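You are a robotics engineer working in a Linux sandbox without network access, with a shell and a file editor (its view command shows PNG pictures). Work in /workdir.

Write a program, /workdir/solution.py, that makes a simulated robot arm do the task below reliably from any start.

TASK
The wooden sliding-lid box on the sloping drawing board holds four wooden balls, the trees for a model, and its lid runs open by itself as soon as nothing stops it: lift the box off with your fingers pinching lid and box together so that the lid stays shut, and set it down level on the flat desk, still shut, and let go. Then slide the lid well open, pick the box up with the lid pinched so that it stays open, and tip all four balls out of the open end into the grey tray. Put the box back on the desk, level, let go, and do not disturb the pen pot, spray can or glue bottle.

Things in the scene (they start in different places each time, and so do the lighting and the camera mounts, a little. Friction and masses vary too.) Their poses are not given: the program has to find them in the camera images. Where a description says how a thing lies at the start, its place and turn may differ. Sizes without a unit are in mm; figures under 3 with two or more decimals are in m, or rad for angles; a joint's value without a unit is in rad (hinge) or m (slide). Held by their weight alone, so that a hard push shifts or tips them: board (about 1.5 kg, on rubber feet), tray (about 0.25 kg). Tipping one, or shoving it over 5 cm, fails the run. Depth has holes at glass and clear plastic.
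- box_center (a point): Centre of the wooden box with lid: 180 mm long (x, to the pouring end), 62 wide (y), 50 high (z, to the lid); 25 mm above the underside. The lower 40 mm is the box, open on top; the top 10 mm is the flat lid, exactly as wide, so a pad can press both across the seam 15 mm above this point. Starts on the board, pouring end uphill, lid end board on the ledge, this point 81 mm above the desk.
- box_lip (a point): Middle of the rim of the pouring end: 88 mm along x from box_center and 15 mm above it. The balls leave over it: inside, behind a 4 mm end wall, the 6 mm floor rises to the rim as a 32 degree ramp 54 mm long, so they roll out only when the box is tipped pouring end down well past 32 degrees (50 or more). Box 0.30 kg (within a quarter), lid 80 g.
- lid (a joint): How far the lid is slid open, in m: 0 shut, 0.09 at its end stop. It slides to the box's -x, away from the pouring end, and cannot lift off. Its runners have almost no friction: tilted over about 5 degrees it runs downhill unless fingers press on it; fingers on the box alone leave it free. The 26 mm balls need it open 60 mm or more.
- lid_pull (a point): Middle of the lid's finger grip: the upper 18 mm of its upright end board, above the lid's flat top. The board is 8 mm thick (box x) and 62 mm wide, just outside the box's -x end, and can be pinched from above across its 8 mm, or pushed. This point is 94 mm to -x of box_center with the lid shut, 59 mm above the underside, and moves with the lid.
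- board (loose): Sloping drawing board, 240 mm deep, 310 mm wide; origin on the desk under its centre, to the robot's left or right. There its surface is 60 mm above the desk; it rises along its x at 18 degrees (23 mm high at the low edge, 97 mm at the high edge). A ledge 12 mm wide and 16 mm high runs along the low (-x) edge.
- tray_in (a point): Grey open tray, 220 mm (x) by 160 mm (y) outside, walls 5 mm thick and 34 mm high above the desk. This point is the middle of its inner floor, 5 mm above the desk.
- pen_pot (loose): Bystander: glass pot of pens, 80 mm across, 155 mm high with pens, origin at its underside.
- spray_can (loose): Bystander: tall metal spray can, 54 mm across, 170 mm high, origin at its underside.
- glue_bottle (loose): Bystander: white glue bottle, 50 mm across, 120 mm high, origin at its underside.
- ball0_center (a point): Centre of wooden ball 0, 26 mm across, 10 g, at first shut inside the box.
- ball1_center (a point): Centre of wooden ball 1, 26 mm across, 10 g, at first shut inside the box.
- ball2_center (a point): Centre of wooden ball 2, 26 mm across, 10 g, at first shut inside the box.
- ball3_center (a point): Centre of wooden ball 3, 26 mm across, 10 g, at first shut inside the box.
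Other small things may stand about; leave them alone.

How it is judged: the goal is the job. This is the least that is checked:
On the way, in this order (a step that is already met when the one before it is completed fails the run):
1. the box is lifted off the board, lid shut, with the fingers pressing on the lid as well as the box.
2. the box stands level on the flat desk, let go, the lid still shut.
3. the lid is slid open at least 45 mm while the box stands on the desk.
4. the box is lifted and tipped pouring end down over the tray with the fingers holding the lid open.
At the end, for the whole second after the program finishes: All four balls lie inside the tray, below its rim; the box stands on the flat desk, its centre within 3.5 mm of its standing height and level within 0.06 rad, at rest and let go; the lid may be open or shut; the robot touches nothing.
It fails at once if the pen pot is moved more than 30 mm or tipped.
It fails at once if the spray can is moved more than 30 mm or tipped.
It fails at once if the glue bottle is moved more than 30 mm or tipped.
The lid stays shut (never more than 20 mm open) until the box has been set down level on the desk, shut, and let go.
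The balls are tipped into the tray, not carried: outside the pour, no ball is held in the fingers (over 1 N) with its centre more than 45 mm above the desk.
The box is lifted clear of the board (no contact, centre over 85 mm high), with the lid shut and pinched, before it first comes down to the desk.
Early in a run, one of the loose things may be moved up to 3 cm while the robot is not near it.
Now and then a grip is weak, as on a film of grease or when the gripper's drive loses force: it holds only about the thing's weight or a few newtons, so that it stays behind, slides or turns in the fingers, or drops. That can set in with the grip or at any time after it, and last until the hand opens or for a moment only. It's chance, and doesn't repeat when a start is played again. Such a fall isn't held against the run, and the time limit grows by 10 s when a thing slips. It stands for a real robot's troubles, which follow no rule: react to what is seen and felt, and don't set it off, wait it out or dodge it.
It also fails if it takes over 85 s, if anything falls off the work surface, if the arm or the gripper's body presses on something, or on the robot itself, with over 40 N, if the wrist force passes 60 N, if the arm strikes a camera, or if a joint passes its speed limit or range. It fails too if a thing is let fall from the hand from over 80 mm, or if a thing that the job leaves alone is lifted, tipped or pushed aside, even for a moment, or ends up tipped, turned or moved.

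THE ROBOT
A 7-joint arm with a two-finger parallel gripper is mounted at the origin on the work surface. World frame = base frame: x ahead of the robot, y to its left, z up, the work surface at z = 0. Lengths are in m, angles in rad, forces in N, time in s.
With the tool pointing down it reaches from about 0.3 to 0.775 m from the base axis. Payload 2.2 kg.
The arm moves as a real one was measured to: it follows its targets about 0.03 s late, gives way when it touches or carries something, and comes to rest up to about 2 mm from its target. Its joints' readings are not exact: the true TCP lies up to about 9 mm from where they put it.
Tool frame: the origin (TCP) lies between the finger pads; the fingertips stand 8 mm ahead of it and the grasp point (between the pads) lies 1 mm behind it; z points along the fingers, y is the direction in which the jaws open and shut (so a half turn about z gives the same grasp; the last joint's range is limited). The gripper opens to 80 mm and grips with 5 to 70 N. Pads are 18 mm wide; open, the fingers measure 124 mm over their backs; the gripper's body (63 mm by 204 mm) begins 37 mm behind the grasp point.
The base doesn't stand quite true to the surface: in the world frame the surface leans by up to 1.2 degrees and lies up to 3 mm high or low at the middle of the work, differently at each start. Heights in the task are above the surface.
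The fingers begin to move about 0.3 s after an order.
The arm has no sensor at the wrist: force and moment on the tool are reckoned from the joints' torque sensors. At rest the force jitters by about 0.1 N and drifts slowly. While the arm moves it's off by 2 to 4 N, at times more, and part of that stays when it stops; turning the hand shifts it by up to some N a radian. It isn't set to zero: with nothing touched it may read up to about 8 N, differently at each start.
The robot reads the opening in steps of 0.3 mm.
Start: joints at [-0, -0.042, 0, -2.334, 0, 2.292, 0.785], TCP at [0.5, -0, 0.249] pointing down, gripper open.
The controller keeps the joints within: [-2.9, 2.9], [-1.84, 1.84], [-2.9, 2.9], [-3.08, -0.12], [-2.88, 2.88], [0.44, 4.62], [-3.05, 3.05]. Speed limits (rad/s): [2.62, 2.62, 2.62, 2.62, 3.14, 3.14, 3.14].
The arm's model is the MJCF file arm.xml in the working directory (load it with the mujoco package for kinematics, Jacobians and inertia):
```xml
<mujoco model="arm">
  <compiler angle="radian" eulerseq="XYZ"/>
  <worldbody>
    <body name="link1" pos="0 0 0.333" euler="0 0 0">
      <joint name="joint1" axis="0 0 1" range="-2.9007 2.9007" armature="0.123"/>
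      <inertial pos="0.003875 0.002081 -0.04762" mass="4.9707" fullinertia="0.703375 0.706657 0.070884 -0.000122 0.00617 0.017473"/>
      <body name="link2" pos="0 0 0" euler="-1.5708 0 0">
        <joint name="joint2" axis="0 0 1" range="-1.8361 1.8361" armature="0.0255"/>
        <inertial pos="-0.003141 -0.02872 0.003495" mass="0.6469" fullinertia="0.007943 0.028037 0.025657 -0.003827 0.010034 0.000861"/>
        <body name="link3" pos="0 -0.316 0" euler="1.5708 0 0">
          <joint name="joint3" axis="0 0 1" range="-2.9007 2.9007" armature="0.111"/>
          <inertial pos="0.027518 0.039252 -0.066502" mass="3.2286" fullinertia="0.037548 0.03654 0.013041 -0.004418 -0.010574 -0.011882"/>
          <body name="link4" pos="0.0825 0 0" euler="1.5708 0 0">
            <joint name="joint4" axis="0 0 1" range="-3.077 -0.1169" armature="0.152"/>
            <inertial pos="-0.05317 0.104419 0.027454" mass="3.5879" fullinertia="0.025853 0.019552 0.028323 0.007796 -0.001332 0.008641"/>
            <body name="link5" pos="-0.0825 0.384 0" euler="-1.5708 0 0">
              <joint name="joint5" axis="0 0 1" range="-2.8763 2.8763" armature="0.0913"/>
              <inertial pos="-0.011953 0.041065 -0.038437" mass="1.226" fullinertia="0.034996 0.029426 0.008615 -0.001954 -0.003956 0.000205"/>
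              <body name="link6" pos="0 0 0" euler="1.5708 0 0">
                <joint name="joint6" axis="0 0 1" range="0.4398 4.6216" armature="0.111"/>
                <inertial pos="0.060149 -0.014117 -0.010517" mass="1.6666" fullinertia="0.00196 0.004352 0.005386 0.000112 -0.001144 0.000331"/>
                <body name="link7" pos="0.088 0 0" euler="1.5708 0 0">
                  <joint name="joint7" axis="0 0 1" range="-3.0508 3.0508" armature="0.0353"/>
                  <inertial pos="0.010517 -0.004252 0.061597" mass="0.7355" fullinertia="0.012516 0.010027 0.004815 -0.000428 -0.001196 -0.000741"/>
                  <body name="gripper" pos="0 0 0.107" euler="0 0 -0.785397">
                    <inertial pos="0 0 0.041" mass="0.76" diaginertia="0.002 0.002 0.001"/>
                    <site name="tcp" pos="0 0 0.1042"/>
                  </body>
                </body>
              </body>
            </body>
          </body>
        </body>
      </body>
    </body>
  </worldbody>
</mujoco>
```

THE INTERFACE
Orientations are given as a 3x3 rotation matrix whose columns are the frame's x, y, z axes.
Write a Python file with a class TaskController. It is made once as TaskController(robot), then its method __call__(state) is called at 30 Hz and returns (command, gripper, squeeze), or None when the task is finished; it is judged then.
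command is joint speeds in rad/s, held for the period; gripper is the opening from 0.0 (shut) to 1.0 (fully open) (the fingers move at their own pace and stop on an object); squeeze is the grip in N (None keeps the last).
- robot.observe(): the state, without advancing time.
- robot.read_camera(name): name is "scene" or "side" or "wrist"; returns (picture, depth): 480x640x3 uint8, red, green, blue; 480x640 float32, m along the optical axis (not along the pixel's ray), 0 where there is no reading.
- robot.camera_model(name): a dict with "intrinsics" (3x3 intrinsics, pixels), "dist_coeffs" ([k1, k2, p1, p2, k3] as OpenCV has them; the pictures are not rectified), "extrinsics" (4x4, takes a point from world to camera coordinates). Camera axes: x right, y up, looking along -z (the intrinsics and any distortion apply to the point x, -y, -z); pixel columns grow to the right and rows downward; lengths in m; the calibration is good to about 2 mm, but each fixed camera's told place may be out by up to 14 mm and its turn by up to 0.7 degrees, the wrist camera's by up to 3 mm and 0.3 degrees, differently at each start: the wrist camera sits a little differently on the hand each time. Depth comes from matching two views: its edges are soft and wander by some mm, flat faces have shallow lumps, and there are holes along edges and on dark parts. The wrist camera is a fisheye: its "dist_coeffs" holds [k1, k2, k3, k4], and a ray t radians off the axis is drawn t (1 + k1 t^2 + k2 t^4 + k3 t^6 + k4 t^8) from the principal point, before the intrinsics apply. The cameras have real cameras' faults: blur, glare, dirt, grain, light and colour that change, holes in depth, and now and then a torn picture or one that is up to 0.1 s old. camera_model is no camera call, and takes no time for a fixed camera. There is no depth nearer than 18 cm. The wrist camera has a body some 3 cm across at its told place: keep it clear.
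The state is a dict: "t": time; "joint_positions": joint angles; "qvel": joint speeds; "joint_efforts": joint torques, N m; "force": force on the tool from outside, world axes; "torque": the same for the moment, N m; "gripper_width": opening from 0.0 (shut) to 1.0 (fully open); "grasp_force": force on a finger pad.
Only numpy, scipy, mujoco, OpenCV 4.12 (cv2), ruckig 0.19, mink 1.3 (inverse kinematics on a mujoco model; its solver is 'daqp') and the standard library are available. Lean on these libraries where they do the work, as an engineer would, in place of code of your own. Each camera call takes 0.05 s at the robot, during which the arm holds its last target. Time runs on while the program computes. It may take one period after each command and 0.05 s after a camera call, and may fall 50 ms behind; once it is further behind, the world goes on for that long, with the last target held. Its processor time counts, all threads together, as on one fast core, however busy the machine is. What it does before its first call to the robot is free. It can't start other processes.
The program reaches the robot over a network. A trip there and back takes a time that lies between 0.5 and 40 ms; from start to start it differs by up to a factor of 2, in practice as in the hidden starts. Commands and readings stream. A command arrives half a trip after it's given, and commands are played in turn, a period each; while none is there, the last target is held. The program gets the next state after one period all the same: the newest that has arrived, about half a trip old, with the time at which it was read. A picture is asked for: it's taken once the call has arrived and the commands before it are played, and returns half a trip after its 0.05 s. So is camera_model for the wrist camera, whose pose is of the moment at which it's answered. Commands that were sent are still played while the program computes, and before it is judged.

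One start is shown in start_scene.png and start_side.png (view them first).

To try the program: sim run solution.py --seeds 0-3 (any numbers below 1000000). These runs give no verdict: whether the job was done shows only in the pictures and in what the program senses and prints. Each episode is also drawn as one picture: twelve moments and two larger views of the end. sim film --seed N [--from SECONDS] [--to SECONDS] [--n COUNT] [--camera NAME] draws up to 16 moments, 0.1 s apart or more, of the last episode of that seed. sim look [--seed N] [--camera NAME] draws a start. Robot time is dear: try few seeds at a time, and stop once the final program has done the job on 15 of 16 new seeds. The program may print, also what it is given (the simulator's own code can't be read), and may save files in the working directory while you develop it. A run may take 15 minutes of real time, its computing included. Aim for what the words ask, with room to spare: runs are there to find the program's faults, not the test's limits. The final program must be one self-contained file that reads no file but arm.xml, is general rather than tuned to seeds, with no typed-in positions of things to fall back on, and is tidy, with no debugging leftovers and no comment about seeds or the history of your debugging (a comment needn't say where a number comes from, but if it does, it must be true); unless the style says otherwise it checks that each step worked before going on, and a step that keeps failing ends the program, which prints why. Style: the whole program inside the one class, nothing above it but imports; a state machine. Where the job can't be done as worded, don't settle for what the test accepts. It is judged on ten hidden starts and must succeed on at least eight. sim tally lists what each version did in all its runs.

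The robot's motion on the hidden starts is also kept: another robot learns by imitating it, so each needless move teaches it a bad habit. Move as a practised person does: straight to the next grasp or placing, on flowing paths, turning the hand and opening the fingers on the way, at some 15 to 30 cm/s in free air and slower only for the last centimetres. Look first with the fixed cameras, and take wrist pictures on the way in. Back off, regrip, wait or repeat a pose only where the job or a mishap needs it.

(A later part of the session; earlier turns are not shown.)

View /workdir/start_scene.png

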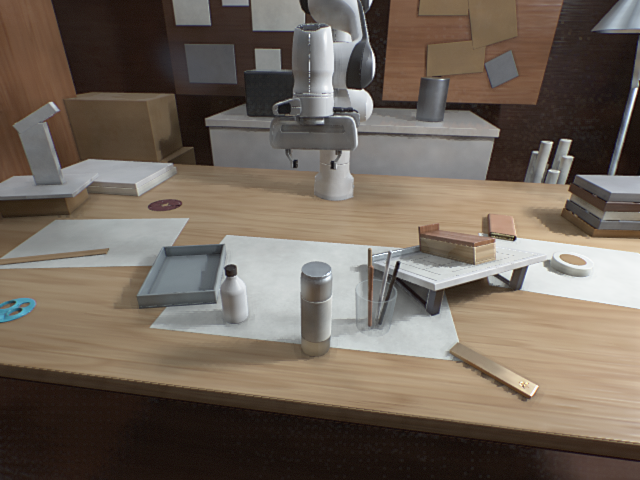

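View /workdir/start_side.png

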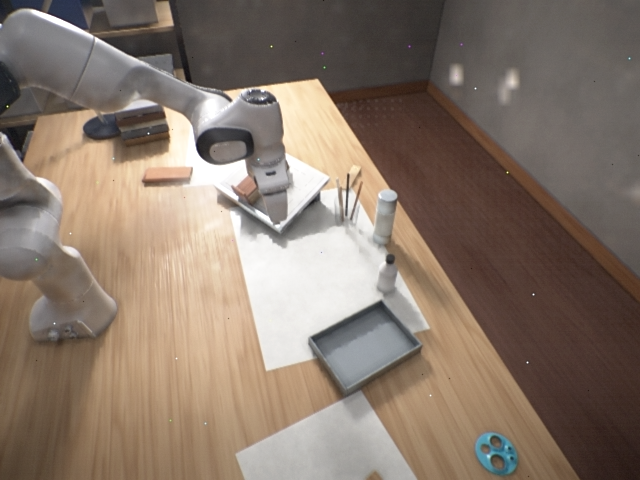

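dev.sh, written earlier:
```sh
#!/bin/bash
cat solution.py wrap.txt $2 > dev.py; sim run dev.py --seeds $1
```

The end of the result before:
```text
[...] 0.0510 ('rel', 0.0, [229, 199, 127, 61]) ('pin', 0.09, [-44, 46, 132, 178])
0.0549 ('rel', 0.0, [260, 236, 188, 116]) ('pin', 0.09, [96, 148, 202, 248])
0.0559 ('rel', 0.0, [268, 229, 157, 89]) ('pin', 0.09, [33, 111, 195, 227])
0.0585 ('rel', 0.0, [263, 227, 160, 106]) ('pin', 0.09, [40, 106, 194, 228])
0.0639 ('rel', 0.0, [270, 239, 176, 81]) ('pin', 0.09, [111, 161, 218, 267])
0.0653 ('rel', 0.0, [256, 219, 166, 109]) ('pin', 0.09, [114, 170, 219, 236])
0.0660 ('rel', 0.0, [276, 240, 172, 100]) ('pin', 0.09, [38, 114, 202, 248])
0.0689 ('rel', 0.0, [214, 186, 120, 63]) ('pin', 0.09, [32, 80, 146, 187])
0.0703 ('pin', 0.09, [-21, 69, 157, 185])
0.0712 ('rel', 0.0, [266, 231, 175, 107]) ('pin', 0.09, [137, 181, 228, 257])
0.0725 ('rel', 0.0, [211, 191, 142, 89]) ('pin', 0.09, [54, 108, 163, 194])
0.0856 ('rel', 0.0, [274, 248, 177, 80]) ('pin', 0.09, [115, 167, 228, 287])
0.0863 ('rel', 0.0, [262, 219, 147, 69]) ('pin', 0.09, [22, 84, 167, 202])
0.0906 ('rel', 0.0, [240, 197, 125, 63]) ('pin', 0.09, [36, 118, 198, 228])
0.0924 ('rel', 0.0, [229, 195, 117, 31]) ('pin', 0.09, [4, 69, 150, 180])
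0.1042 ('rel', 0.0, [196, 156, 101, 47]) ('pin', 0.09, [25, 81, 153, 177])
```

```bash
cd /workdir; sed "s/^CASE=.*/CASE=('pour',1,0.1,9,'weak')/; /^Base.__call__=_fake/d" inj_E.txt > inj_H.txt; sed "s/^CASE=.*/CASE=('set_down',1,0.0,9,'weak')/" inj_E.txt > inj_I.txt
cat > inj_J.txt <<'E'

# test harness only: pretend the lid ran open before the box had stood shut
_ol=Base.open_lid
def open_lid(s):
    r=yield from _ol(s)
    if s.tries['open_lid']==1:
        s.opened=s.has_stood_shut=False; return s.mishap('TEST')
    return r
Base.open_lid=open_lid
E
for p in H:21 I:22 J:23; do ./dev.sh ${p#*:} inj_${p%:*}.txt | grep -v 'printed\|^1 run'; done
```

```bash
cd /workdir; sed -n 1,400p solution.py; awk 'length>120{print FILENAME": "FNR": "length}' solution.py
```

```text
seed 21: ran (25.72 s, 0.97 s of it while the program computed)
  peaks (forces smoothed over 0.04 s; joint_speed as a share of its limit): {'wrist_N': 16.58, 'joint_speed': 0.67}
    0.00 approach [0.588 0.259 0.081] [-17. -18.   0.] 0.000 w80.1 f0  [ 0.628 -0.282]
    1.93 reach [0.588 0.255 0.083] [-17. -18.  -0.] 0.000 w80.1 f0  
    3.30 pinch [0.588 0.255 0.083] [-17. -18.  -0.] 0.000 w80.1 f0  
    3.88 set_down [0.588 0.255 0.083] [-17. -18.  -0.] 0.000 w61.2 f68  
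    6.47 release [ 0.559 -0.08   0.025] [-15.   0.   0.] 0.000 w61.2 f68 h 0.1 
    6.91 open_lid [ 0.559 -0.08   0.025] [-15.   0.   0.] 0.000 w68.9 f0  
    9.97 pinch [ 0.559 -0.08   0.025] [-15.   0.   0.] 0.090 w80.1 f0  
    10.54 pour [ 0.559 -0.08   0.025] [-15.   0.   0.] 0.090 w61.2 f68  [ 0.643 -0.308]
       INJECT 10.675
        fit [ 0.556 -0.078  0.025] [  4.  -1. -15.] 0.082 0.37
    10.81 set_down [ 0.559 -0.079  0.025] [-15.  -0.  -0.] 0.090 w61.6 f5  
    11.33 release [ 0.559 -0.079  0.025] [-15.   0.   0.] 0.090 w61.6 f5 h -0.3 
    11.8 s: the box has shifted in the fingers.
    11.76 recover [ 0.559 -0.079  0.025] [-15.   0.   0.] 0.090 w68.3 f0  
        fit [ 0.556 -0.079  0.024] [  0.   0. -16.] 0.084 0.08
    13.36 reach [ 0.557 -0.082  0.025] [-16.   0.   0.] 0.086 w80.1 f0  
    15.44 pinch [ 0.557 -0.082  0.025] [-16.   0.   0.] 0.086 w80.1 f0  
    16.01 pour [ 0.557 -0.082  0.025] [-16.   0.   0.] 0.086 w61.2 f68  [ 0.644 -0.308]
        at pour True [23, 0]
    19.51 set_down [ 0.584 -0.343  0.133] [30. 62. -0.] 0.086 w61.2 f68  
    22.07 release [ 0.558 -0.079  0.025] [-15.   0.   0.] 0.086 w61.2 f68 h 2.1 
    22.50 inspect [ 0.558 -0.079  0.025] [-15.   0.   0.] 0.086 w68.9 f0  
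    Done: four balls lie in the tray and the box stands on the desk.
    24.20 None [ 0.558 -0.079  0.025] [-15.   0.   0.] 0.086 w80.1 f0  
    key 0.0365
seed 21 drawn, picture: /workdir/pics/film_35_21.png
seed 22: ran (22.57 s, 0.68 s of it while the program computed)
  peaks (forces smoothed over 0.04 s; joint_speed as a share of its limit): {'wrist_N': 6.98, 'joint_speed': 0.74}
    0.00 approach [ 0.552 -0.335  0.081] [ 17. -18.  -0.] 0.000 w80.1 f0  [0.577 0.297]
    2.21 reach [ 0.553 -0.33   0.078] [ 17. -18.   1.] 0.000 w80.1 f0  
    3.57 pinch [ 0.553 -0.33   0.078] [ 17. -18.   1.] 0.000 w80.1 f0  
    4.12 set_down [ 0.553 -0.33   0.078] [ 17. -18.   1.] 0.000 w61.2 f68  
       INJECT 4.1583
    6.89 release [0.518 0.04  0.025] [45.  0.  0.] 0.000 w61.6 f5 h 3.1 
    7.33 open_lid [0.518 0.04  0.025] [45.  0.  0.] 0.000 w68.9 f0  
    10.39 pinch [0.518 0.04  0.025] [45.  0.  0.] 0.090 w80.1 f0  
    10.59 pour [0.518 0.04  0.025] [45.  0.  0.] 0.090 w80.1 f0  [0.595 0.286]
        at pour False [102, 68]
        fit [0.547 0.218 0.123] [-28.  52.  55.] 0.088 0.27
    13.56 set_down [0.554 0.214 0.123] [60. 57.  0.] 0.088 w60.6 f68  
    17.18 release [0.517 0.04  0.025] [45.  0.  0.] 0.088 w60.6 f68 h -3.5 
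    17.6 s: the box has shifted in the fingers.
    17.61 recover [0.517 0.04  0.025] [45.  0.  0.] 0.088 w67.6 f0  
        fit [0.514 0.036 0.024] [-0.  0. 45.] 0.088 0.09
    19.14 inspect [0.513 0.037 0.025] [45.  0.  0.] 0.088 w80.1 f0  
    Done: four balls lie in the tray and the box stands on the desk.
    21.06 None [0.513 0.037 0.025] [45.  0.  0.] 0.088 w80.1 f0  
    key 0.0952
seed 22 drawn, picture: /workdir/pics/film_36_22.png
seed 23: ran (30.34 s, 0.88 s of it while the program computed)
  peaks (forces smoothed over 0.04 s; joint_speed as a share of its limit): {'wrist_N': 16.1, 'joint_speed': 0.67}
    0.00 approach [0.576 0.176 0.081] [  1. -18.   0.] 0.000 w80.1 f0  [ 0.54  -0.157]
    1.63 reach [0.575 0.174 0.082] [  1. -18.   0.] 0.000 w80.1 f0  
    2.91 pinch [0.575 0.174 0.082] [  1. -18.   0.] 0.000 w80.1 f0  
    3.46 set_down [0.575 0.174 0.082] [  1. -18.   0.] 0.000 w61.2 f68  
    6.29 release [0.359 0.08  0.025] [-60.   0.   0.] 0.000 w61.2 f68 h -0.5 
    6.72 open_lid [0.359 0.08  0.025] [-60.   0.   0.] 0.000 w68.9 f0  
    9.8 s: TEST.
    9.78 recover [0.359 0.08  0.025] [-60.   0.   0.] 0.090 w80.1 f0  
        fit [0.357 0.08  0.023] [  0.   0. -59.] 0.09 0.09
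    11.35 shut_lid [0.358 0.08  0.025] [-59.   0.   0.] 0.090 w80.1 f0  
    14.75 recover [0.358 0.08  0.025] [-59.   0.   0.] 0.000 w35.1 f0  
        fit [0.356 0.081 0.023] [  0.  -0. -61.] 0.0 0.05
    16.28 open_lid [0.356 0.08  0.025] [-60.   0.   0.] 0.000 w80.1 f0  
    20.33 pinch [0.356 0.08  0.025] [-60.   0.   0.] 0.090 w80.1 f0  
    20.89 pour [0.356 0.08  0.025] [-60.   0.   0.] 0.090 w61.2 f68  [ 0.551 -0.179]
    24.02 set_down [ 0.517 -0.118  0.134] [-59.  62.   1.] 0.090 w61.2 f68  
    26.48 release [0.357 0.08  0.025] [-60.   0.   0.] 0.090 w61.2 f68 h -0.0 
    26.91 inspect [0.357 0.08  0.025] [-60.   0.   0.] 0.090 w68.9 f0  
    Done: four balls lie in the tray and the box stands on the desk.
    28.84 None [0.357 0.08  0.025] [-60.   0.   0.] 0.090 w80.1 f0  
    key 0.0894
seed 23 drawn, picture: /workdir/pics/film_37_23.png
```

```text
from collections import Counter

import cv2
import mink
import mujoco
import numpy as np
from ruckig import InputParameter, Ruckig, Trajectory
from scipy.optimize import least_squares
from scipy.spatial import KDTree
from scipy.spatial.transform import Rotation


class TaskController:
    """Stands the sliding-lid box on the desk, opens it and pours its balls into the tray.

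    A state machine. Each state is a generator that yields joint speeds, one per period, and
    returns the next state, or None at the end. Without mishap the states run

        survey, approach, reach, pinch, set_down, release, open_lid, pinch, pour,
        set_down, release, inspect

    and after one, recover finds the box again and next_step takes the job up from there.

    Poses are 4x4 matrices in the desk frame: the base frame, levelled so that the desk is z = 0.
    Things are modelled as arrays of blocks, each given by its lowest and highest corner.
    """

    DT = 1 / 30
    FIXED_CAMERAS = ("scene", "side")
    JOINT_SPEED = 0.7 * np.array([2.62, 2.62, 2.62, 2.62, 3.14, 3.14, 3.14])
    FAST, GENTLE, LANDING = 0.28, 0.12, 0.035  # m/s
    TURN, TIP = 1.2, 0.6  # rad/s
    FULL_OPENING, PUSH_OPENING = 0.08, 0.035
    SQUEEZE = 68.0
    MOST_TRIES = {"recover": 5, "pinch": 8, "open_lid": 4, "shut_lid": 2, "stand_up": 2}

    BOX_WIDTH = 0.062
    STANDING = 0.025  # height of the box's centre over its underside
    SEAM = 0.015
    PUSH_HEIGHT = 0.041  # of the tool over the box's centre: fingertips 8 mm clear of the lid
    LID_TRAVEL, LID_SHUT, LID_OPEN = 0.09, 0.012, 0.065
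    BALL_RADIUS = 0.013
    SLOPE = np.radians(18)
    CARRY_TILT, POUR_TILT = np.radians(8), np.radians(62)

    BOARD = np.array([[[-.120, -.155, -.012], [.120, .155, 0]],
                      [[-.120, -.155, 0], [-.108, .155, .016]]])
    # The tray's walls are their middle planes, so that a fit cannot mistake one face for the other.
    TRAY = np.array([[[-.1075, -.0775, 0], [.1075, .0775, .005]],
                     [[-.1075, -.0775, 0], [-.1075, .0775, .034]],
                     [[.1075, -.0775, 0], [.1075, .0775, .034]],
                     [[-.1075, -.0775, 0], [.1075, -.0775, .034]],
                     [[-.1075, .0775, 0], [.1075, .0775, .034]]])
    # Floor, side walls, and the ramp as steps.
    BODY = np.array([[[-.090, -.031, -.025], [.090, .031, -.019]],
                     [[-.090, -.031, -.025], [.090, -.027, .015]],
                     [[-.090, .027, -.025], [.090, .031, .015]],
                     [[.041, -.031, -.025], [.090, .031, -.008]],
                     [[.059, -.031, -.025], [.090, .031, .004]],
                     [[.077, -.031, -.025], [.090, .031, .015]]])
    LID = np.array([[[-.090, -.031, .015], [.090, .031, .025]],
                    [[-.098, -.031, -.023], [-.090, .031, .043]]])
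    # In the tool frame: the gripper's body, the wrist camera and the wrist; the fingers on the box.
    HAND = np.array([[[-.032, -.102, -.110], [.032, .102, -.038]],
                     [[.030, -.020, -.115], [.098, .030, -.065]],
                     [[-.060, -.060, -.290], [.060, .060, -.110]]])
    FINGERS = np.array([[[-.010, -.062, -.040], [.010, -.036, .008]],
                        [[-.010, .036, -.040], [.010, .062, .008]]])

    # The height map of the work area: lowest corner, cell size and number of cells.
    MAP_CORNER, CELL, MAP_SHAPE = np.array([0.05, -0.65]), 0.005, (180, 260)

    def __init__(self, robot):
        self.robot = robot
        self.model = mujoco.MjModel.from_xml_path("arm.xml")
        self.arm = mink.Configuration(self.model)
        self.tool_task = mink.FrameTask("tcp", "site", position_cost=1.0, orientation_cost=0.5)
        self.posture_task = mink.PostureTask(self.model, cost=[0, 0, 0.006, 0, 0.004, 0, 0])
        self.posture_task.set_target(np.zeros(7))
        self.limits = [mink.ConfigurationLimit(self.model, min_distance_from_limits=0.06)]
        self.base = np.eye(4)
        self.lenses, self.mounts = {}, {}
        self.sensed = self.home = self.target = None
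        self.speeds = np.zeros(7)
        self.opening = self.FULL_OPENING
        self.board = self.tray = self.clutter = self.heights = None
        self.box, self.lid = None, 0.0
        self.held = None  # the box's pose in the tool frame
        self.spot = None  # where the box is to stand on the desk
        self.has_stood_shut = self.opened = self.poured = self.slipped = False
        self.tries = Counter()
        self.state = self.survey()

    def __call__(self, state):
        self.sensed = state
        if self.target is None:
            self.home = np.array(state["joint_positions"])
            self.target = self.home.copy()
        while self.state is not None:
            try:
                self.speeds = next(self.state)
            except StopIteration as end:
                self.enter(end.value)
            else:
                self.target = self.target + self.speeds * self.DT
                return self.speeds, self.opening / self.FULL_OPENING, self.SQUEEZE
        return None

    def enter(self, state):
        if state is not None:
            self.tries[state.__name__] += 1
            if self.tries[state.__name__] > self.MOST_TRIES.get(state.__name__, np.inf):
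                state = self.give_up(f"the step '{state.__name__}' keeps failing")
        self.state = state() if state else None

    @staticmethod
    def give_up(reason):
        print(f"Giving up: {reason}.")

    def mishap(self, what):
        print(f"{self.sensed['t']:.1f} s: {what}.")
        return self.recover

    # ------------------------------------------------------------------ states

    def survey(self):
        """Find the desk, board, box, tray and everything else, before moving."""
        for _ in range(3):
            views = self.level_cameras()
            if self.find_layout(views):
                self.register_cameras(views[1:])
                self.map_clutter(views)
                self.map_heights()
                return self.approach
            yield from self.wait(1)
        return self.give_up("the board, box and tray were not found")

    def approach(self):
        """Go to the box and take a close picture of it on the way in."""
        yield from self.move([(self.grasp_pose() @ self.pose((0, 0, -0.155)), self.FAST)])
        for _ in range(3):
            yield from self.wait(2)
            before, view = self.box, self.view("wrist")
            # A box that is not where it was last seen has to be seen there twice.
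            if self.find_box_on_board(view["points"], view) and self.is_near(before, self.box, 0.014, 0.06):
                return self.reach
        return self.mishap("the box is not seen on the board")

    def reach(self):
        """Bring the open fingers down on both sides of the seam."""
        grasp = self.grasp_pose()
        if np.abs(self.forward(self.inverse(self.target, grasp, 10)) - grasp).max() > 0.01:
            return self.give_up("the box lies out of the hand's reach")
        legs = [(grasp @ self.pose((0, 0, -0.03)), self.FAST), (grasp, self.GENTLE)]
        if not self.is_near(legs[0][0], self.tool(), 0.135, 0.2):
            legs.insert(0, (grasp @ self.pose((0, 0, -0.09)), self.FAST))
        if (yield from self.move(legs, self.bump_guard())):
            return self.mishap("the hand bumped into something on its way to the box")
        return self.pinch

    def pinch(self):
        """Close on lid and box. While the fingers close, check the scene and plan the carry."""
        self.opening = 0.0
        yield from self.wait(1)
        views = [self.view(name) for name in self.FIXED_CAMERAS]
        self.track_tray(views)
        self.map_heights()
        to_pour = self.is_ready_to_pour()
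        if to_pour:
            if self.seen_lid(views, self.box) < self.LID_OPEN:
                return self.mishap("the lid is not open")
        elif self.spot is None or not self.has_room(self.spot):
            self.spot = self.choose_spot()
            if self.spot is None:
                return self.give_up("there is no room on the desk to stand the box")
        if not (yield from self.wait_for(self.is_grip_firm, 0.8)):
            if self.is_box_lost():
                return self.mishap("the fingers missed the box")
            print(f"{self.sensed['t']:.1f} s: the grip is weak.")
            yield from self.open_fingers()
            return self.pinch
        self.held = self.squared(np.linalg.inv(self.tool(measured=True)) @ self.box)
        self.slipped = False
        return self.pour if to_pour else self.set_down

    def set_down(self):
        """Carry the box to its spot, levelling it on the way, and lower it until the desk is felt."""
        doubt = 0.015 if self.slipped else 0.0
        above, below = (self.pose((0, 0, z)) @ self.spot for z in (0.024 + 2 * doubt, -0.012 - doubt))
        box = self.tool() @ self.held
        if np.linalg.norm(box[:2, 3] - self.spot[:2, 3]) < 0.01:
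            route = self.route(box, [(below, 2 * self.LANDING)]) @ np.linalg.inv(self.held)
        else:
            route = self.carry_route(above, [(below, self.LANDING)])
        bumped, unloaded = self.bump_guard(), []

        def height():
            return (self.tool(measured=True) @ self.held)[2, 3] - self.STANDING

        def stop():
            force = self.sensed["force"][2]
            if height() > 0.008 or not unloaded:
                unloaded.append(force)
            pressed = force - np.median(unloaded[-8:]) > 8
            return self.is_box_lost() or bumped() or (pressed and height() < 0.008)

        felt = yield from self.follow(route, stop)
        self.box = self.tool(measured=True) @ self.held
        if self.is_box_lost():
            return self.mishap("the box slipped out of the fingers")
        if height() > 0.05:
            yield from self.move([(self.pose((0, 0, -height())) @ self.tool(), self.GENTLE)], self.bump_guard(8))
        self.slipped |= not felt or abs(height()) > 0.008
        self.box = self.standing(self.box)
        return self.release

    def release(self):
        """Let go, and check that the box stands where it was put."""
        self.opening = self.FULL_OPENING
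        yield from self.wait(1)
        views = [self.view(name) for name in self.FIXED_CAMERAS]
        self.slipped |= not self.is_box_at(views, self.box)
        if not self.has_stood_shut:
            self.slipped |= self.seen_lid(views, self.box) > 2 * self.LID_SHUT
        yield from self.open_fingers()
        if self.slipped:
            return self.mishap("the box has shifted in the fingers")
        return self.next_step()

    def open_lid(self):
        """Draw the lid open with the fingertips against its end board, and come back for the box."""
        x, _, z = self.inward(self.box, self.tool()[:3, 3])
        if z < self.PUSH_HEIGHT:
            legs = [(self.over_box(x, self.PUSH_HEIGHT), self.FAST)]
        else:
            x = -0.05 - self.lid
            legs = [(self.over_box(x, 0.08), self.FAST), (self.over_box(x, self.PUSH_HEIGHT), self.GENTLE)]
        route = self.route(self.tool(), legs + [(self.over_box(-0.078 - self.LID_TRAVEL, self.PUSH_HEIGHT), 0.15)])
        # The fingers are told to close once they are on their way up from the box's sides.
        yield from self.follow(route[:5])
        self.opening = self.PUSH_OPENING
        if (yield from self.follow(route[5:], self.bump_guard())):
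            return self.mishap("the fingers caught on something while opening the lid")
        self.opened = True
        self.lid = self.LID_TRAVEL
        self.opening = self.FULL_OPENING
        grasp = self.grasp_pose()
        legs = [(grasp @ self.pose((0, 0, -0.036)), 0.24), (grasp, self.GENTLE)]
        if (yield from self.move(legs, self.bump_guard())):
            return self.mishap("the hand bumped into something on its way to the box")
        return self.pinch

    def shut_lid(self):
        """Push shut a lid that has run open in a mishap before the box first stood on the desk."""
        self.opening = self.PUSH_OPENING
        behind = -0.125 - self.lid
        yield from self.move([(self.over_box(behind, 0.09), self.FAST),
                              (self.over_box(behind, self.PUSH_HEIGHT), self.GENTLE),
                              (self.over_box(-0.107, self.PUSH_HEIGHT), 0.08)], self.bump_guard())
        self.lid = 0.0
        return self.recover

    def stand_up(self):
        """Roll a box that has fallen on its side back over its lower edge, pushing high on the lid."""
        self.opening = 0.015
        upper = np.sign(self.box[2, 1])
        edge = self.box @ self.pose((self.grasp_place(), -upper * self.BOX_WIDTH / 2, -self.STANDING))
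        back = self.box[:3, 2]
        heading = (np.arctan2(back[1], back[0]) + np.pi / 2) % np.pi - np.pi / 2
        arc = []
        for roll in np.radians([0, 20, 40, 58]):
            touch = self.outward(edge @ self.pose(turn=(-upper * roll, 0, 0)), np.array([0, upper * 0.05, 0.05]))
            arc.append(self.pose(touch + 0.01 * back + (0, 0, 0.008), (0, 0, heading)) @ self.FLIP)
        if self.clearance(np.array(arc), self.HAND, 0.015) < 0.005:
            return self.give_up("the box lies on its side with no room to stand it up")
        beside = self.pose(0.015 * back) @ arc[0]
        yield from self.move([(self.pose((0, 0, 0.05)) @ beside, self.FAST), (beside, self.GENTLE)]
                             + [(pose, 0.08) for pose in arc], self.bump_guard())
        return self.recover

    def pour(self):
        """Carry the open box to the tray and tip it about the lower edge of its pouring end."""
        options = self.pour_options()
        if not options:
            yield from self.open_fingers()
            return self.give_up("there is no room to tip the box over the tray")
        yaw, _ = min(options, key=lambda option: option[1] + self.travel(
            self.places(self.box), self.pour_pose(option[0], 0))[0])
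        route = self.carry_route(self.pour_pose(yaw, self.CARRY_TILT),
                                 [(self.pour_pose(yaw, self.POUR_TILT), self.FAST, self.TIP)])
        bumped = self.bump_guard()
        stopped = yield from self.follow(route, lambda: not self.is_grip_firm() or bumped())
        yield from self.wait(3)
        views = [self.view(name) for name in self.FIXED_CAMERAS]
        self.box = self.tool(measured=True) @ self.held
        self.poured = not stopped
        if self.is_box_lost():
            return self.mishap("the box slipped out of the fingers")
        if stopped or not self.is_box_at(views, self.box):
            self.slipped = self.has_shifted_in_hand(views) or stopped
        if stopped and self.has_room(self.box):
            self.spot = self.standing(self.box)
        return self.set_down

    def inspect(self):
        """Withdraw to above the tray, count the balls in it and check the box once more."""
        self.opening = self.FULL_OPENING
        towards_box = self.box[:2, 3] - self.tray[:2, 3]
        eye = (*(self.tray[:2, 3] + 0.04 * towards_box / np.linalg.norm(towards_box)), 0.29)
        hand = (self.pose(eye, (0, 0, self.yaw(self.box))) @ self.pose(turn=(0, -0.22, 0)) @ self.FLIP
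                @ self.pose(-self.HAND[1].mean(0)))
        yield from self.withdraw(hand)
        for _ in range(3):
            yield from self.wait(2)
            balls = self.count_balls(self.view("wrist"))
            if balls >= 4:
                break
        if not self.is_box_at([self.view(name) for name in self.FIXED_CAMERAS], self.box):
            return self.mishap("the box does not stand where it was put")
        if balls >= 4:
            print("Done: four balls lie in the tray and the box stands on the desk.")
            return None
        if self.tries["inspect"] > 1:
            return self.give_up(f"only {balls} balls are in the tray, and pouring again has not helped")
        self.poured = False
        return self.mishap(f"only {balls} balls are in the tray")

    def recover(self):
        """Let go, rise to where the wrist camera sees the box, and find it however it lies."""
        if self.opening == 0:
            yield from self.open_fingers()
        self.opening = self.FULL_OPENING
        for _ in range(3):
            over = self.pose((*self.box[:2, 3], 0.26), (0, 0, self.yaw(self.box)))
            yield from self.withdraw(over @ self.pose((-0.04, 0, 0)) @ self.FLIP)
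            yield from self.wait(3)
            views = [self.view(name) for name in ("wrist",) + self.FIXED_CAMERAS]
            self.track_tray(views[1:])
            if self.find_box_anywhere(views):
                break
        else:
            return self.give_up("the box was not found again")
        self.map_heights()
        if abs(self.box[2, 1]) > 0.8:
            return self.stand_up
        if self.box[2, 2] < 0.7:
            return self.give_up("the box lies so that it cannot be gripped")
        self.poured |= self.opened and self.count_balls(views[0]) >= 4
        self.slipped = False
        return self.next_step()

    def next_step(self):
        """The state that takes the job on from how the box now lies."""
        if not self.is_standing():
            return self.reach
        self.box = self.standing(self.box)
        if self.poured:
            return self.inspect
        if self.is_ready_to_pour() or not self.has_room(self.box):
            return self.reach
        self.spot = self.box
        if not self.has_stood_shut and self.lid > self.LID_SHUT:
            return self.shut_lid
        self.has_stood_shut = True
        return self.open_lid

    # ------------------------------------------------------------------ checks

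    def is_standing(self):
        return self.box[2, 2] > np.cos(0.05) and abs(self.box[2, 3] - self.STANDING) < 0.009

    def has_room(self, box):
        """Whether the lid could be opened with the box standing at this place."""
        place = self.places(box)
        return self.room(place)[0] > 0 and self.in_reach(place, 0.04)[0]

    def is_ready_to_pour(self):
        return self.opened and not self.poured and self.lid > self.LID_OPEN

    @staticmethod
    def is_near(a, b, distance, angle):
        offset = np.linalg.inv(a) @ b
        return np.linalg.norm(offset[:3, 3]) < distance and np.trace(offset[:3, :3]) > 1 + 2 * np.cos(angle)

    def is_box_lost(self):
        return self.width() < self.BOX_WIDTH - 0.006

    def is_grip_firm(self):
        return abs(self.width() - self.BOX_WIDTH) < 0.004 and self.sensed["grasp_force"] > 0.5 * self.SQUEEZE

    def bump_guard(self, limit=20):
        """A stop condition: the force on the tool has changed by more than the limit."""
        calm = np.array(self.sensed["force"])
        return lambda: np.linalg.norm(self.sensed["force"] - calm) > limit

    # ------------------------------------------------------------------ geometry

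    FLIP = np.diag([1.0, -1.0, -1.0, 1.0])  # between a frame with z up and the tool over it

    @staticmethod
```

```bash
cd /workdir; cat > e7.py <<'E'
exec(open('ed.py').read())
between("        to_pour = self.is_ready_to_pour()\n","            print(f\"{self.sensed['t']:.1f} s: the grip is weak",'''        to_pour = self.is_ready_to_pour()
        if not to_pour and (self.spot is None or not self.has_room(self.spot)):
            self.spot = self.choose_spot()
        firm = yield from self.wait_for(self.is_grip_firm, 0.8)
        if self.spot is None:
            yield from self.open_fingers()
            return self.give_up("there is no room on the desk to stand the box")
        if self.is_box_lost():
            return self.mishap("the fingers missed the box")
        if to_pour and self.seen_lid(views, self.box) < self.LID_OPEN:
            return self.mishap("the lid is not open")
        if not firm:
''')
rep("""            print(f"{self.sensed['t']:.1f} s: the grip is weak.")""","""            self.report("the grip is weak")""")
between("    @staticmethod\n    def give_up","    # ------------------------------------------------------------------ states",'''    def report(self, text):
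        print(f"{self.sensed['t']:.1f} s: {text}.")

    def give_up(self, reason):
        """Returns no state, which ends the program."""
        self.report(f"giving up: {reason}")

    def mishap(self, what):
        self.report(what)
        return self.recover

''')
rep('print("Done: four balls lie in the tray and the box stands on the desk.")','self.report("done: four balls lie in the tray and the box stands on the desk")')
rep("self.has_shifted_in_hand(views) or stopped","self.has_shifted_in_hand(views)")
rep('''        if stopped or not self.is_box_at(views, self.box):
''','''        if stopped:
            self.report("the grip has weakened or the box has bumped into something")
        if stopped or not self.is_box_at(views, self.box):
''')
rep('''        if not self.is_near(legs[0][0], self.tool(), 0.135, 0.2):
''','''        if self.is_near(grasp, self.tool(), 0.02, 0.1):
            del legs[0]
        elif not self.is_near(grasp, self.tool(), 0.165, 0.2):
''')
rep('''        if height() > 0.05:
''','''        if height() > 0.05:  # stopped by a bump on the way: lower the box on to what is under it
''')
rep('''    FLIP = np.diag([1.0, -1.0, -1.0, 1.0])  # between a frame with z up and the tool over it

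''','')
rep('''
    # The height map of the work''','''    FLIP = np.diag([1.0, -1.0, -1.0, 1.0])  # between a frame with z up and the tool over it

    # The height map of the work''')
rep('''        self.has_stood_shut = self.opened = self.poured = self.slipped = False
''','''        self.has_stood_shut = self.opened = self.poured = False  # the stages that are done
        self.slipped = False  # whether the box has shifted in the present grip
''')
rep('''        yaw, _ = min(options, key=lambda option: option[1] + self.travel(
            self.places(self.box), self.pour_pose(option[0], 0))[0])
''','''        here = self.places(self.box)
        _, yaw = min((cost + self.travel(here, self.pour_pose(yaw, 0))[0], yaw) for yaw, cost in options)
''')
open('solution.py','w').write(s)
E
python e7.py; sed -n '400,$p' solution.py | head -430
```

```bash
cd /workdir; sim film --seed 21 --from 17 --to 21 --n 8 --camera scene
```

```text

    def bump_guard(self, limit=20):
        """A stop condition: the force on the tool has changed by more than the limit."""
        calm = np.array(self.sensed["force"])
        return lambda: np.linalg.norm(self.sensed["force"] - calm) > limit

    # ------------------------------------------------------------------ geometry

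    @staticmethod
    def pose(position=(0, 0, 0), turn=(0, 0, 0)):
        """A pose from a position and a rotation vector."""
        pose = np.eye(4)
        pose[:3, :3] = cv2.Rodrigues(np.array(turn, float))[0]
        pose[:3, 3] = position
        return pose

    @staticmethod
    def outward(pose, points):
        return points @ pose[:3, :3].T + pose[:3, 3]

    @staticmethod
    def inward(pose, points):
        return (points - pose[:3, 3]) @ pose[:3, :3]

    @staticmethod
    def yaw(pose):
        """Heading of the x axis, read from the y axis so that pitch does not matter."""
        up = 1 if pose[2, 2] >= 0 else -1
        return np.arctan2(-up * pose[0, 1], up * pose[1, 1])

    @staticmethod
    def thin(points, count):
        return points[::len(points) // count + 1]

    def distance(self, points, blocks, pose):
        """Signed distance of each point from a block model."""
        local = self.inward(pose, points).T
        over = np.abs(local - blocks.mean(1)[..., None]) - 0.5 * (blocks[:, 1] - blocks[:, 0])[..., None]
        return (np.linalg.norm(np.maximum(over, 0), axis=1) + np.minimum(over.max(1), 0)).min(0)

    @staticmethod
    def surface(blocks, step):
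        """Points on the faces of a block model."""
        faces = []
        for low, high in blocks:
            ticks = [np.linspace(a, b, int(np.ceil((b - a) / step)) + 1) for a, b in zip(low, high)]
            grid = np.stack(np.meshgrid(*ticks), -1).reshape(-1, 3)
            faces.append(grid[((grid == low) | (grid == high)).any(1)])
        return np.vstack(faces)

    @staticmethod
    def hull(blocks):
        return np.array([[blocks[:, 0].min(0), blocks[:, 1].max(0)]])

    def box_blocks(self, lid):
        covered = [[[-.090, -.031, -.025], [.090 - lid, .031, .025]]]
        return np.concatenate([covered, self.BODY, self.LID - (lid, 0, 0)])

    def box_outline(self, lid):
        return np.concatenate([self.hull(self.BODY), self.LID - (lid, 0, 0)])

    def standing(self, box):
        return self.pose((*box[:2, 3], self.STANDING), (0, 0, self.yaw(box)))

    def over_box(self, x, z):
        return self.box @ self.pose((x, 0, z)) @ self.FLIP

    def grasp_place(self):
        """About the centre of mass along the box; the lid covers it at any opening."""
        return -0.004 - 0.18 * self.lid

    def grasp_pose(self):
        """Tool pose with the middle of the pads on the seam."""
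        return self.over_box(self.grasp_place(), self.SEAM - 0.001)

    def pour_pose(self, yaw, tilt):
        """Pose of the box, tilted about the lower edge of its pouring end, just over the tray."""
        height = 0.054 if tilt <= self.CARRY_TILT else 0.046
        return (self.pose(self.tray[:3, 3], (0, 0, yaw)) @ self.pose((-0.05, 0, height), (0, tilt, 0))
                @ self.pose((-0.09, 0, self.STANDING)))

    # ------------------------------------------------------------------ cameras

    @staticmethod
    def lens(name, model):
        """The lens, with the viewing ray of every second pixel, scaled to unit depth."""
        matrix, bend = np.array(model["intrinsics"]), np.array(model["dist_coeffs"])
        maths = cv2.fisheye if name == "wrist" else cv2
        pixels = np.stack(np.meshgrid(np.arange(0, 640., 2), np.arange(0, 480., 2)), -1).reshape(-1, 1, 2)
        flat = maths.undistortPoints(pixels, matrix, bend).reshape(240, 320, 2)
        rays = np.dstack([flat[..., 0], -flat[..., 1], -np.ones((240, 320))])
        return {"maths": maths, "matrix": matrix, "bend": bend, "rays": rays,
                "usable": np.linalg.norm(flat, axis=2) < 4}

    def view(self, name):
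        """One depth picture, and its points over the work area in the desk frame."""
        _, depth = self.robot.read_camera(name)
        if name == "wrist" or name not in self.mounts:
            model = self.robot.camera_model(name)
            self.mounts[name] = self.base @ np.linalg.inv(model["extrinsics"])
            if name not in self.lenses:
                self.lenses[name] = self.lens(name, model)
        lens = self.lenses[name]
        depth = cv2.medianBlur(depth, 3)
        kernel = np.ones((3, 3), np.uint8)
        jump = cv2.dilate(depth, kernel) - cv2.erode(np.where(depth > 0, depth, np.float32(9)), kernel)
        coarse = depth[::2, ::2]
        good = lens["usable"] & (coarse > 0) & (jump[::2, ::2] < 0.04 * coarse)
        points = self.outward(self.mounts[name], lens["rays"][good] * coarse[good, None])
        cells = (points[:, :2] - self.MAP_CORNER) / self.CELL
        inside = ((cells > 0) & (cells < self.MAP_SHAPE)).all(1) & (points[:, 2] > -0.045) & (points[:, 2] < 0.33)
        return {"name": name, "depth": depth, "pose": self.mounts[name], "points": points[inside]}

    def depth_behind(self, view, points):
        """How far behind each point the camera sees a surface; NaN where it has no reading."""
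        lens = self.lenses[view["name"]]
        local = self.inward(view["pose"], points) * (1, -1, -1)
        pixels = lens["maths"].projectPoints(local[None], np.zeros(3), np.zeros(3), lens["matrix"], lens["bend"])[0]
        column, row = np.round(pixels.reshape(-1, 2).T).astype(int)
        depth = view["depth"][np.clip(row, 0, 479), np.clip(column, 0, 639)]
        seen = (column >= 0) & (column < 640) & (row >= 0) & (row < 480) & (depth > 0) & (local[:, 2] > 0.18)
        return np.where(seen, depth - local[:, 2], np.nan)

    def correct(self, view, change):
        view["points"] = self.outward(change, view["points"])
        view["pose"] = self.mounts[view["name"]] = change @ view["pose"]

    def levelling(self, view):
        """The turn about the camera, and the rise, that bring the desk in this view to z = 0."""
        points = self.thin(view["points"], 6000)
        terms = np.c_[points[:, :2], np.ones(len(points))]
        plane = np.zeros(3)
        for band in (0.03, 0.015, 0.008, 0.004, 0.004):
            on = np.abs(points[:, 2] - terms @ plane) < band
            plane = np.linalg.lstsq(terms[on], points[on, 2], rcond=None)[0]
        eye = view["pose"][:3, 3]
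        change = self.pose(eye, (-plane[1], plane[0], 0)) @ self.pose(-eye)
        change[2, 3] -= np.median(self.outward(change, points[on])[:, 2])
        return change

    def level_cameras(self):
        """A view from each camera, wrist first; the wrist camera's desk defines the desk frame."""
        views = [self.view(name) for name in self.FIXED_CAMERAS + ("wrist",)][::-1]
        for view in views:
            change = self.levelling(view)
            self.correct(view, change)
            if view["name"] == "wrist":
                self.base = change @ self.base
        return views

    def things(self):
        return [(self.BOARD, self.board), (self.TRAY, self.tray), (self.box_outline(self.lid), self.box)]

    def register_cameras(self, views):
        """Shift the fixed cameras along the desk until they agree with the wrist camera."""
        things = self.things()

        def gap(points):
            return np.min([self.distance(points, *thing) for thing in things], 0)

        for view in views:
            points = view["points"][view["points"][:, 2] > 0.012]
            points = self.thin(points[gap(points) < 0.025], 700)
            middle = points.mean(0)

            def change(x):
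                return self.pose(middle + (x[0], x[1], 0), (0, 0, x[2])) @ self.pose(-middle)

            self.correct(view, change(self.solve(lambda x: np.r_[gap(self.outward(change(x), points)), 0.1 * x], 3)))

    # ------------------------------------------------------------------ finding things

    @staticmethod
    def solve(residuals, count):
        """Robust least squares from zero: first tolerant, then tight."""
        x = np.zeros(count)
        for scale in (0.008, 0.002):
            x = least_squares(residuals, x, loss="cauchy", f_scale=scale, x_scale=0.01, max_nfev=10,
                              ftol=1e-3, xtol=1e-3).x
        return x

    def cells(self, points):
        index = ((points[..., :2] - self.MAP_CORNER) / self.CELL).astype(int)
        return tuple(np.clip(index[..., k], 0, self.MAP_SHAPE[k] - 1) for k in (0, 1))

    def footprint(self, points):
        mask = np.zeros(self.MAP_SHAPE, np.uint8)
        mask[self.cells(points)] = 1
        return mask

    def disc(self, radius):
        size = 2 * round(radius / self.CELL) + 1
        return cv2.getStructuringElement(cv2.MORPH_ELLIPSE, (size, size))

    def largest_patch(self, points):
        mask = cv2.morphologyEx(self.footprint(points), cv2.MORPH_CLOSE, np.ones((3, 3), np.uint8))
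        labels = cv2.connectedComponents(mask)[1][self.cells(points)]
        return points[labels == np.bincount(labels, minlength=1).argmax()]

    def find_layout(self, views):
        """Find board, box and tray in all the views and refine them in the wrist camera's."""
        points = np.vstack([view["points"] for view in views])
        if not self.find_box_on_board(points, views[0]):
            return False
        tray = self.find_tray(points)
        if tray is not None:
            self.tray = self.fit_standing(views[0]["points"], self.TRAY, tray)
        return tray is not None

    def find_board(self, points):
        """Vote for the plane that slopes as the board does."""
        points = points[(points[:, 2] > 0.025) & (points[:, 2] < 0.1)]
        voters = self.thin(points, 3000)
        best = (0, 0, 0)
        for yaw in np.radians(np.arange(-180, 180, 2)):
            level = voters[:, :2] @ (np.cos(yaw), np.sin(yaw)) - (voters[:, 2] - 0.06) / np.tan(self.SLOPE)
            votes = np.bincount(((level + 2) / 0.005).astype(int), minlength=5)
            votes = np.convolve(votes, [1, 2, 2, 2, 1], "same")
            best = max(best, (votes.max(), yaw, (votes.argmax() + 0.5) * 0.005 - 2))
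        _, yaw, ahead = best
        board = self.pose(turn=(0, 0, yaw)) @ self.pose((ahead, 0, 0.06), (0, -self.SLOPE, 0))
        on = points[np.abs(self.inward(board, points)[:, 2]) < 0.005]
        if len(on) < 500:
            return None
        # Across the slope, the board is the strip of its width that holds most of this plane.
        across = self.inward(board, self.footprint_points(on))[:, 1]
        counts, edges = np.histogram(across, 200, (-1, 1))
        across = across[np.abs(across - edges[np.convolve(counts, np.ones(31), "same").argmax()]) < 0.18]
        return board @ self.pose((0, np.percentile(across, [1, 99]).mean(), 0))

    def footprint_points(self, points):
        """One point for each map cell that has any."""
        return points[np.unique(np.ravel_multi_index(self.cells(points), self.MAP_SHAPE), return_index=True)[1]]

    def find_box_on_board(self, points, close_view):
        """Find the board and the box against its ledge; returns whether they fit the close view."""
        board = self.find_board(points)
        if board is None:
            return False
        self.board = self.fit_standing(close_view["points"], self.BOARD, board)
        near = self.thin(close_view["points"][close_view["points"][:, 2] > 0.02], 20000)
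        near = near[self.distance(near, self.BOARD, self.board) > 0.009]
        on_lid = (np.abs(self.inward(self.board, near) - (0, 0, 0.05)) < (0.1, 0.18, 0.006)).all(1)
        if on_lid.sum() < 60:
            return False
        lid = self.inward(self.board, self.largest_patch(near[on_lid]))
        guess = self.board @ self.pose((-0.010, np.percentile(lid[:, 1], [2, 98]).mean(), np.median(lid[:, 2]) - 0.025))
        # The face of the end board over the lid gives the place along the slope.
        local = self.inward(guess, near)
        face = local[(np.abs(local - (-0.09, 0, 0.034)) < (0.025, 0.025, 0.005)).all(1), 0]
        if len(face):
            guess = guess @ self.pose((np.median(face) + 0.089, 0, 0))
        self.box, self.lid = self.fit_box(near, guess, 0.0)
        # The ledge, which touches the end board, places the board better than its height does.
        self.board = self.board @ self.pose((self.inward(self.board, self.box[:3, 3])[0] + 0.009, 0, 0))
        return self.is_near(guess, self.box, 0.015, 0.14) and self.is_box_at([close_view], self.box)

    def find_tray(self, points):
        """Match the tray's rim, with nothing just inside or outside it, to the points at rim height."""
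        points = points[(points[:, 2] > 0.02) & (points[:, 2] < 0.042)]
        rim = self.footprint(points[self.distance(points, self.BOARD, self.board) > 0.015]).astype(np.float32)
        offsets = np.stack(np.meshgrid(*[np.arange(-32, 33) * self.CELL] * 2, indexing="ij"), -1)
        best = (0, 0, 0)
        for yaw in np.radians(np.arange(-90, 90, 6)):
            local = offsets @ self.pose(turn=(0, 0, yaw))[:2, :2]
            edge = np.abs((np.abs(local) - (0.1075, 0.0775)).max(2))
            pattern = (edge < 0.007) - 0.5 * ((edge > 0.014) & (edge < 0.028))
            match = cv2.filter2D(rim, -1, pattern.astype(np.float32), borderType=cv2.BORDER_CONSTANT)
            best = max(best, (match.max(), yaw, match.argmax()))
        score, yaw, cell = best
        place = self.MAP_CORNER + (np.array(np.unravel_index(cell, self.MAP_SHAPE)) + 0.5) * self.CELL
        return self.pose((*place, 0), (0, 0, yaw)) if score > 50 else None

    def track_tray(self, views):
        """Follow the tray if it has been moved."""
        points = np.vstack([view["points"] for view in views])
        points = points[np.linalg.norm(points - self.tray[:3, 3], axis=1) < 0.2]
        tray = self.find_tray(points[self.distance(points, self.box_outline(self.lid), self.box) > 0.012])
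        if tray is not None and np.linalg.norm(tray[:3, 3] - self.tray[:3, 3]) < 0.06:
            self.tray = self.fit_standing(points, self.TRAY, tray)

    def fit_standing(self, points, blocks, guess):
        """Refine the place and turn of a thing that stands on the desk."""
        points = self.thin(points[points[:, 2] > 0.012], 8000)
        points = self.thin(points[self.distance(points, blocks, guess) < 0.02], 700)

        def moved(x):
            return self.pose(guess[:3, 3] + (x[0], x[1], 0), (0, 0, x[2])) @ self.pose(-guess[:3, 3]) @ guess

        return moved(self.solve(lambda x: np.r_[self.distance(points, blocks, moved(x)), 0.02 * x], 3))

    def fit_box(self, points, guess, lid, lid_free=False):
        """Refine the box's pose and, if it is free, the lid's opening."""
        points = self.thin(points[self.distance(points, self.box_outline(lid), guess) < 0.03], 800)

        def moved(x):
            return guess @ self.pose(x[:3], x[3:6]), np.clip(lid + x[6] * lid_free, -0.002, self.LID_TRAVEL + 0.002)

        def residuals(x):
            box, opening = moved(x)
            return np.r_[self.distance(points, self.box_blocks(opening), box), 0.02 * x]

        return moved(self.solve(residuals, 7))

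    def evidence(self, views, box, lid):
        """How many points of the box's outside the cameras see there, and how many they see through."""
        along, across, up = np.arange(-0.08, 0.081, 0.005), (-0.016, 0, 0.016), (-0.012, -0.005, 0.002)
        faces = {(0, 0, 1): [(x - lid, y, 0.025) for x in along for y in across],
                 (0, 1, 0): [(x, 0.031, z) for x in along for z in up],
                 (0, -1, 0): [(x, -0.031, z) for x in along for z in up],
                 (1, 0, 0): [(0.09, y, z) for y in across for z in up],
                 (-1, 0, 0): [(-0.098 - lid, y, z) for y in across for z in up]}
        behind = np.zeros(0)
        for view in views:
            eye = self.inward(box, view["pose"][:3, 3])
            facing = [point for normal, face in faces.items() if eye @ normal > 0.3 * np.linalg.norm(eye)
                      for point in face]
            if facing:
                behind = np.r_[behind, self.depth_behind(view, self.outward(box, np.array(facing)))]
        return np.sum(np.abs(behind) < 0.015), np.sum(behind > 0.025)

    def is_box_at(self, views, box):
        """False if the views contradict that the box lies like this."""
        seen, through = self.evidence(views, box, self.lid)
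        return through < 10 + 0.25 * seen

    def seen_lid(self, views, box):
        """The lid's opening: the one expected, unless the views clearly show another."""
        def score(lid):
            seen, through = self.evidence(views, box, lid)
            return seen - 2 * through

        best = max(np.linspace(0, self.LID_TRAVEL, 4), key=score)
        return best if score(best) > score(self.lid) + 25 else self.lid

    def loose_points(self, views):
        """The points near the box's last place that are not desk, hand, board, tray or clutter."""
        points = np.vstack([view["points"] for view in views])
        points = points[(points[:, 2] > 0.012) & (np.linalg.norm(points[:, :2] - self.box[:2, 3], axis=1) < 0.3)]
        points = self.thin(points, 20000)
        clutter = cv2.dilate(self.clutter, self.disc(0.01))[self.cells(points)]
        points = points[clutter < np.maximum(points[:, 2] - 0.01, 0.011)]
        tool = self.tool(measured=True)
        underneath = np.array([[[-.120, -.155, -.120], [.120, .155, 0]]])
        for blocks, pose, margin in ((self.HAND, tool, 0.015), (self.FINGERS, tool, 0.004),
                                     (self.TRAY, self.tray, 0.012), (self.BOARD, self.board, 0.012),
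                                     (underneath, self.board, 0.012)):
            points = points[self.distance(points, blocks, pose) > margin]
        return points

    def best_fit(self, views, points, guesses, tried):
        """Fit the most promising guesses at (pose, lid); returns the best and its misfit."""
        few = self.thin(points, 600)

        def misfit(guess):
            seen, through = self.evidence(views, *guess)
            unexplained = np.minimum(np.abs(self.distance(few, self.box_blocks(guess[1]), guess[0])) / 0.012, 1)
            return unexplained.mean() + through / (seen + through + 1)

        fits = [self.fit_box(points, *guess, lid_free=True) for guess in sorted(guesses, key=misfit)[:tried]]
        box, lid = best = min(fits, key=misfit)
        return box, float(np.clip(lid, 0, self.LID_TRAVEL)), misfit(best)

    def has_shifted_in_hand(self, views):
        """Find how the box now lies between the pads; returns whether it has slid or turned."""
        points = self.loose_points(views)
        points = points[np.abs(self.inward(self.box, points)[:, 1]) < 0.045]
        if len(points) < 40:
            return True
        tool = self.tool(measured=True)
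        guesses = [(tool @ self.pose(turn=(0, pitch, 0)) @ self.pose((slide, 0, 0)) @ self.held, lid)
                   for pitch in np.radians(np.arange(-30, 46, 15)) for slide in (0, 0.02, 0.04)
                   for lid in np.linspace(0, self.LID_TRAVEL, 3)]
        box, lid, misfit = self.best_fit(views, points, guesses, 3)
        held = self.squared(np.linalg.inv(tool) @ box)
        if self.is_near(held, self.held, 0.014, 0.1) and abs(lid - self.lid) < 0.015:
            return False
        if misfit < 0.6:
            self.box, self.lid, self.held = tool @ held, lid, held
        return True

    def squared(self, held):
        """The pads square the box up between them: only its pitch and two offsets are left."""
        return self.pose(held[:3, 3] * (1, 0, 1), (0, -np.arcsin(held[2, 0]), 0)) @ self.FLIP

    def top_face(self, points):
        """A point on, and the normal of, the upward plane that holds most of the points."""
        points = self.thin(points, 1500)
        a, b, c = points[np.random.default_rng(0).integers(len(points), size=(3, 400))]
        normals = np.cross(b - a, c - a)
        normals *= np.sign(normals[:, 2:]) / (np.linalg.norm(normals, axis=1, keepdims=True) + 1e-12)
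        votes = (np.abs(points @ normals.T - (a * normals).sum(1)) < 0.002).sum(0)
        best = np.argmax(votes * (normals[:, 2] > 0.7))
        return a[best], normals[best]

    def find_box_anywhere(self, views):
        """Fit the box to the largest loose thing in sight; returns whether it fits."""
        self.board = self.fit_standing(views[0]["points"], self.BOARD, self.board)
        points = self.loose_points(views)
        points = points[points[:, 2] < 0.19]
        if len(points) < 100:
            return False
        points = self.largest_patch(points)
        top, up = self.top_face(points)
        cells = self.footprint_points(points)
        along = np.linalg.svd(cells - cells.mean(0), full_matrices=False)[2][0]
        across = np.cross(up, along) / np.linalg.norm(np.cross(up, along))
        guesses = []
        for y in (across, -across):
            frame = self.pose(top)
            frame[:3, :3] = np.c_[np.cross(y, up), y, up]
            low, high = np.percentile(self.inward(frame, points), [1, 99], axis=0)
            for lid in (0, np.clip(high[0] - low[0] - 0.188, 0, self.LID_TRAVEL), self.LID_TRAVEL):
                for roll, depth in ((0, 0.025), (np.pi / 2, 0.031), (-np.pi / 2, 0.031)):
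                    centre = (high[0] - 0.09, (low[1] + high[1]) / 2, -depth)
                    guesses.append((frame @ self.pose(centre, (roll, 0, 0)), lid))
        box, lid, misfit = self.best_fit(views, points, guesses, 5)
        if misfit > 0.4:
            self.box = self.pose(cells.mean(0), (0, 0, self.yaw(self.box)))
            return False
        self.box, lid = self.fit_box(self.loose_points(views[:1]), box, lid, lid_free=True)
        self.lid = float(np.clip(lid, 0, self.LID_TRAVEL))
        return self.evidence(views[:1], self.box, self.lid)[0] > 50

    def count_balls(self, view):
        """Count the places on the tray's floor where the points lie on the top of a ball."""
        tray = self.fit_standing(view["points"], self.TRAY, self.tray)
        points = view["points"][np.linalg.norm(view["points"] - tray[:3, 3], axis=1) < 0.14]
        points = self.inward(tray, points[self.distance(points, self.box_outline(self.lid), self.box) > 0.006])
        points = points[(np.abs(points[:, :2]) < (0.105, 0.075)).all(1)]
```

```text
picture: /workdir/pics/part_2_21.png
```

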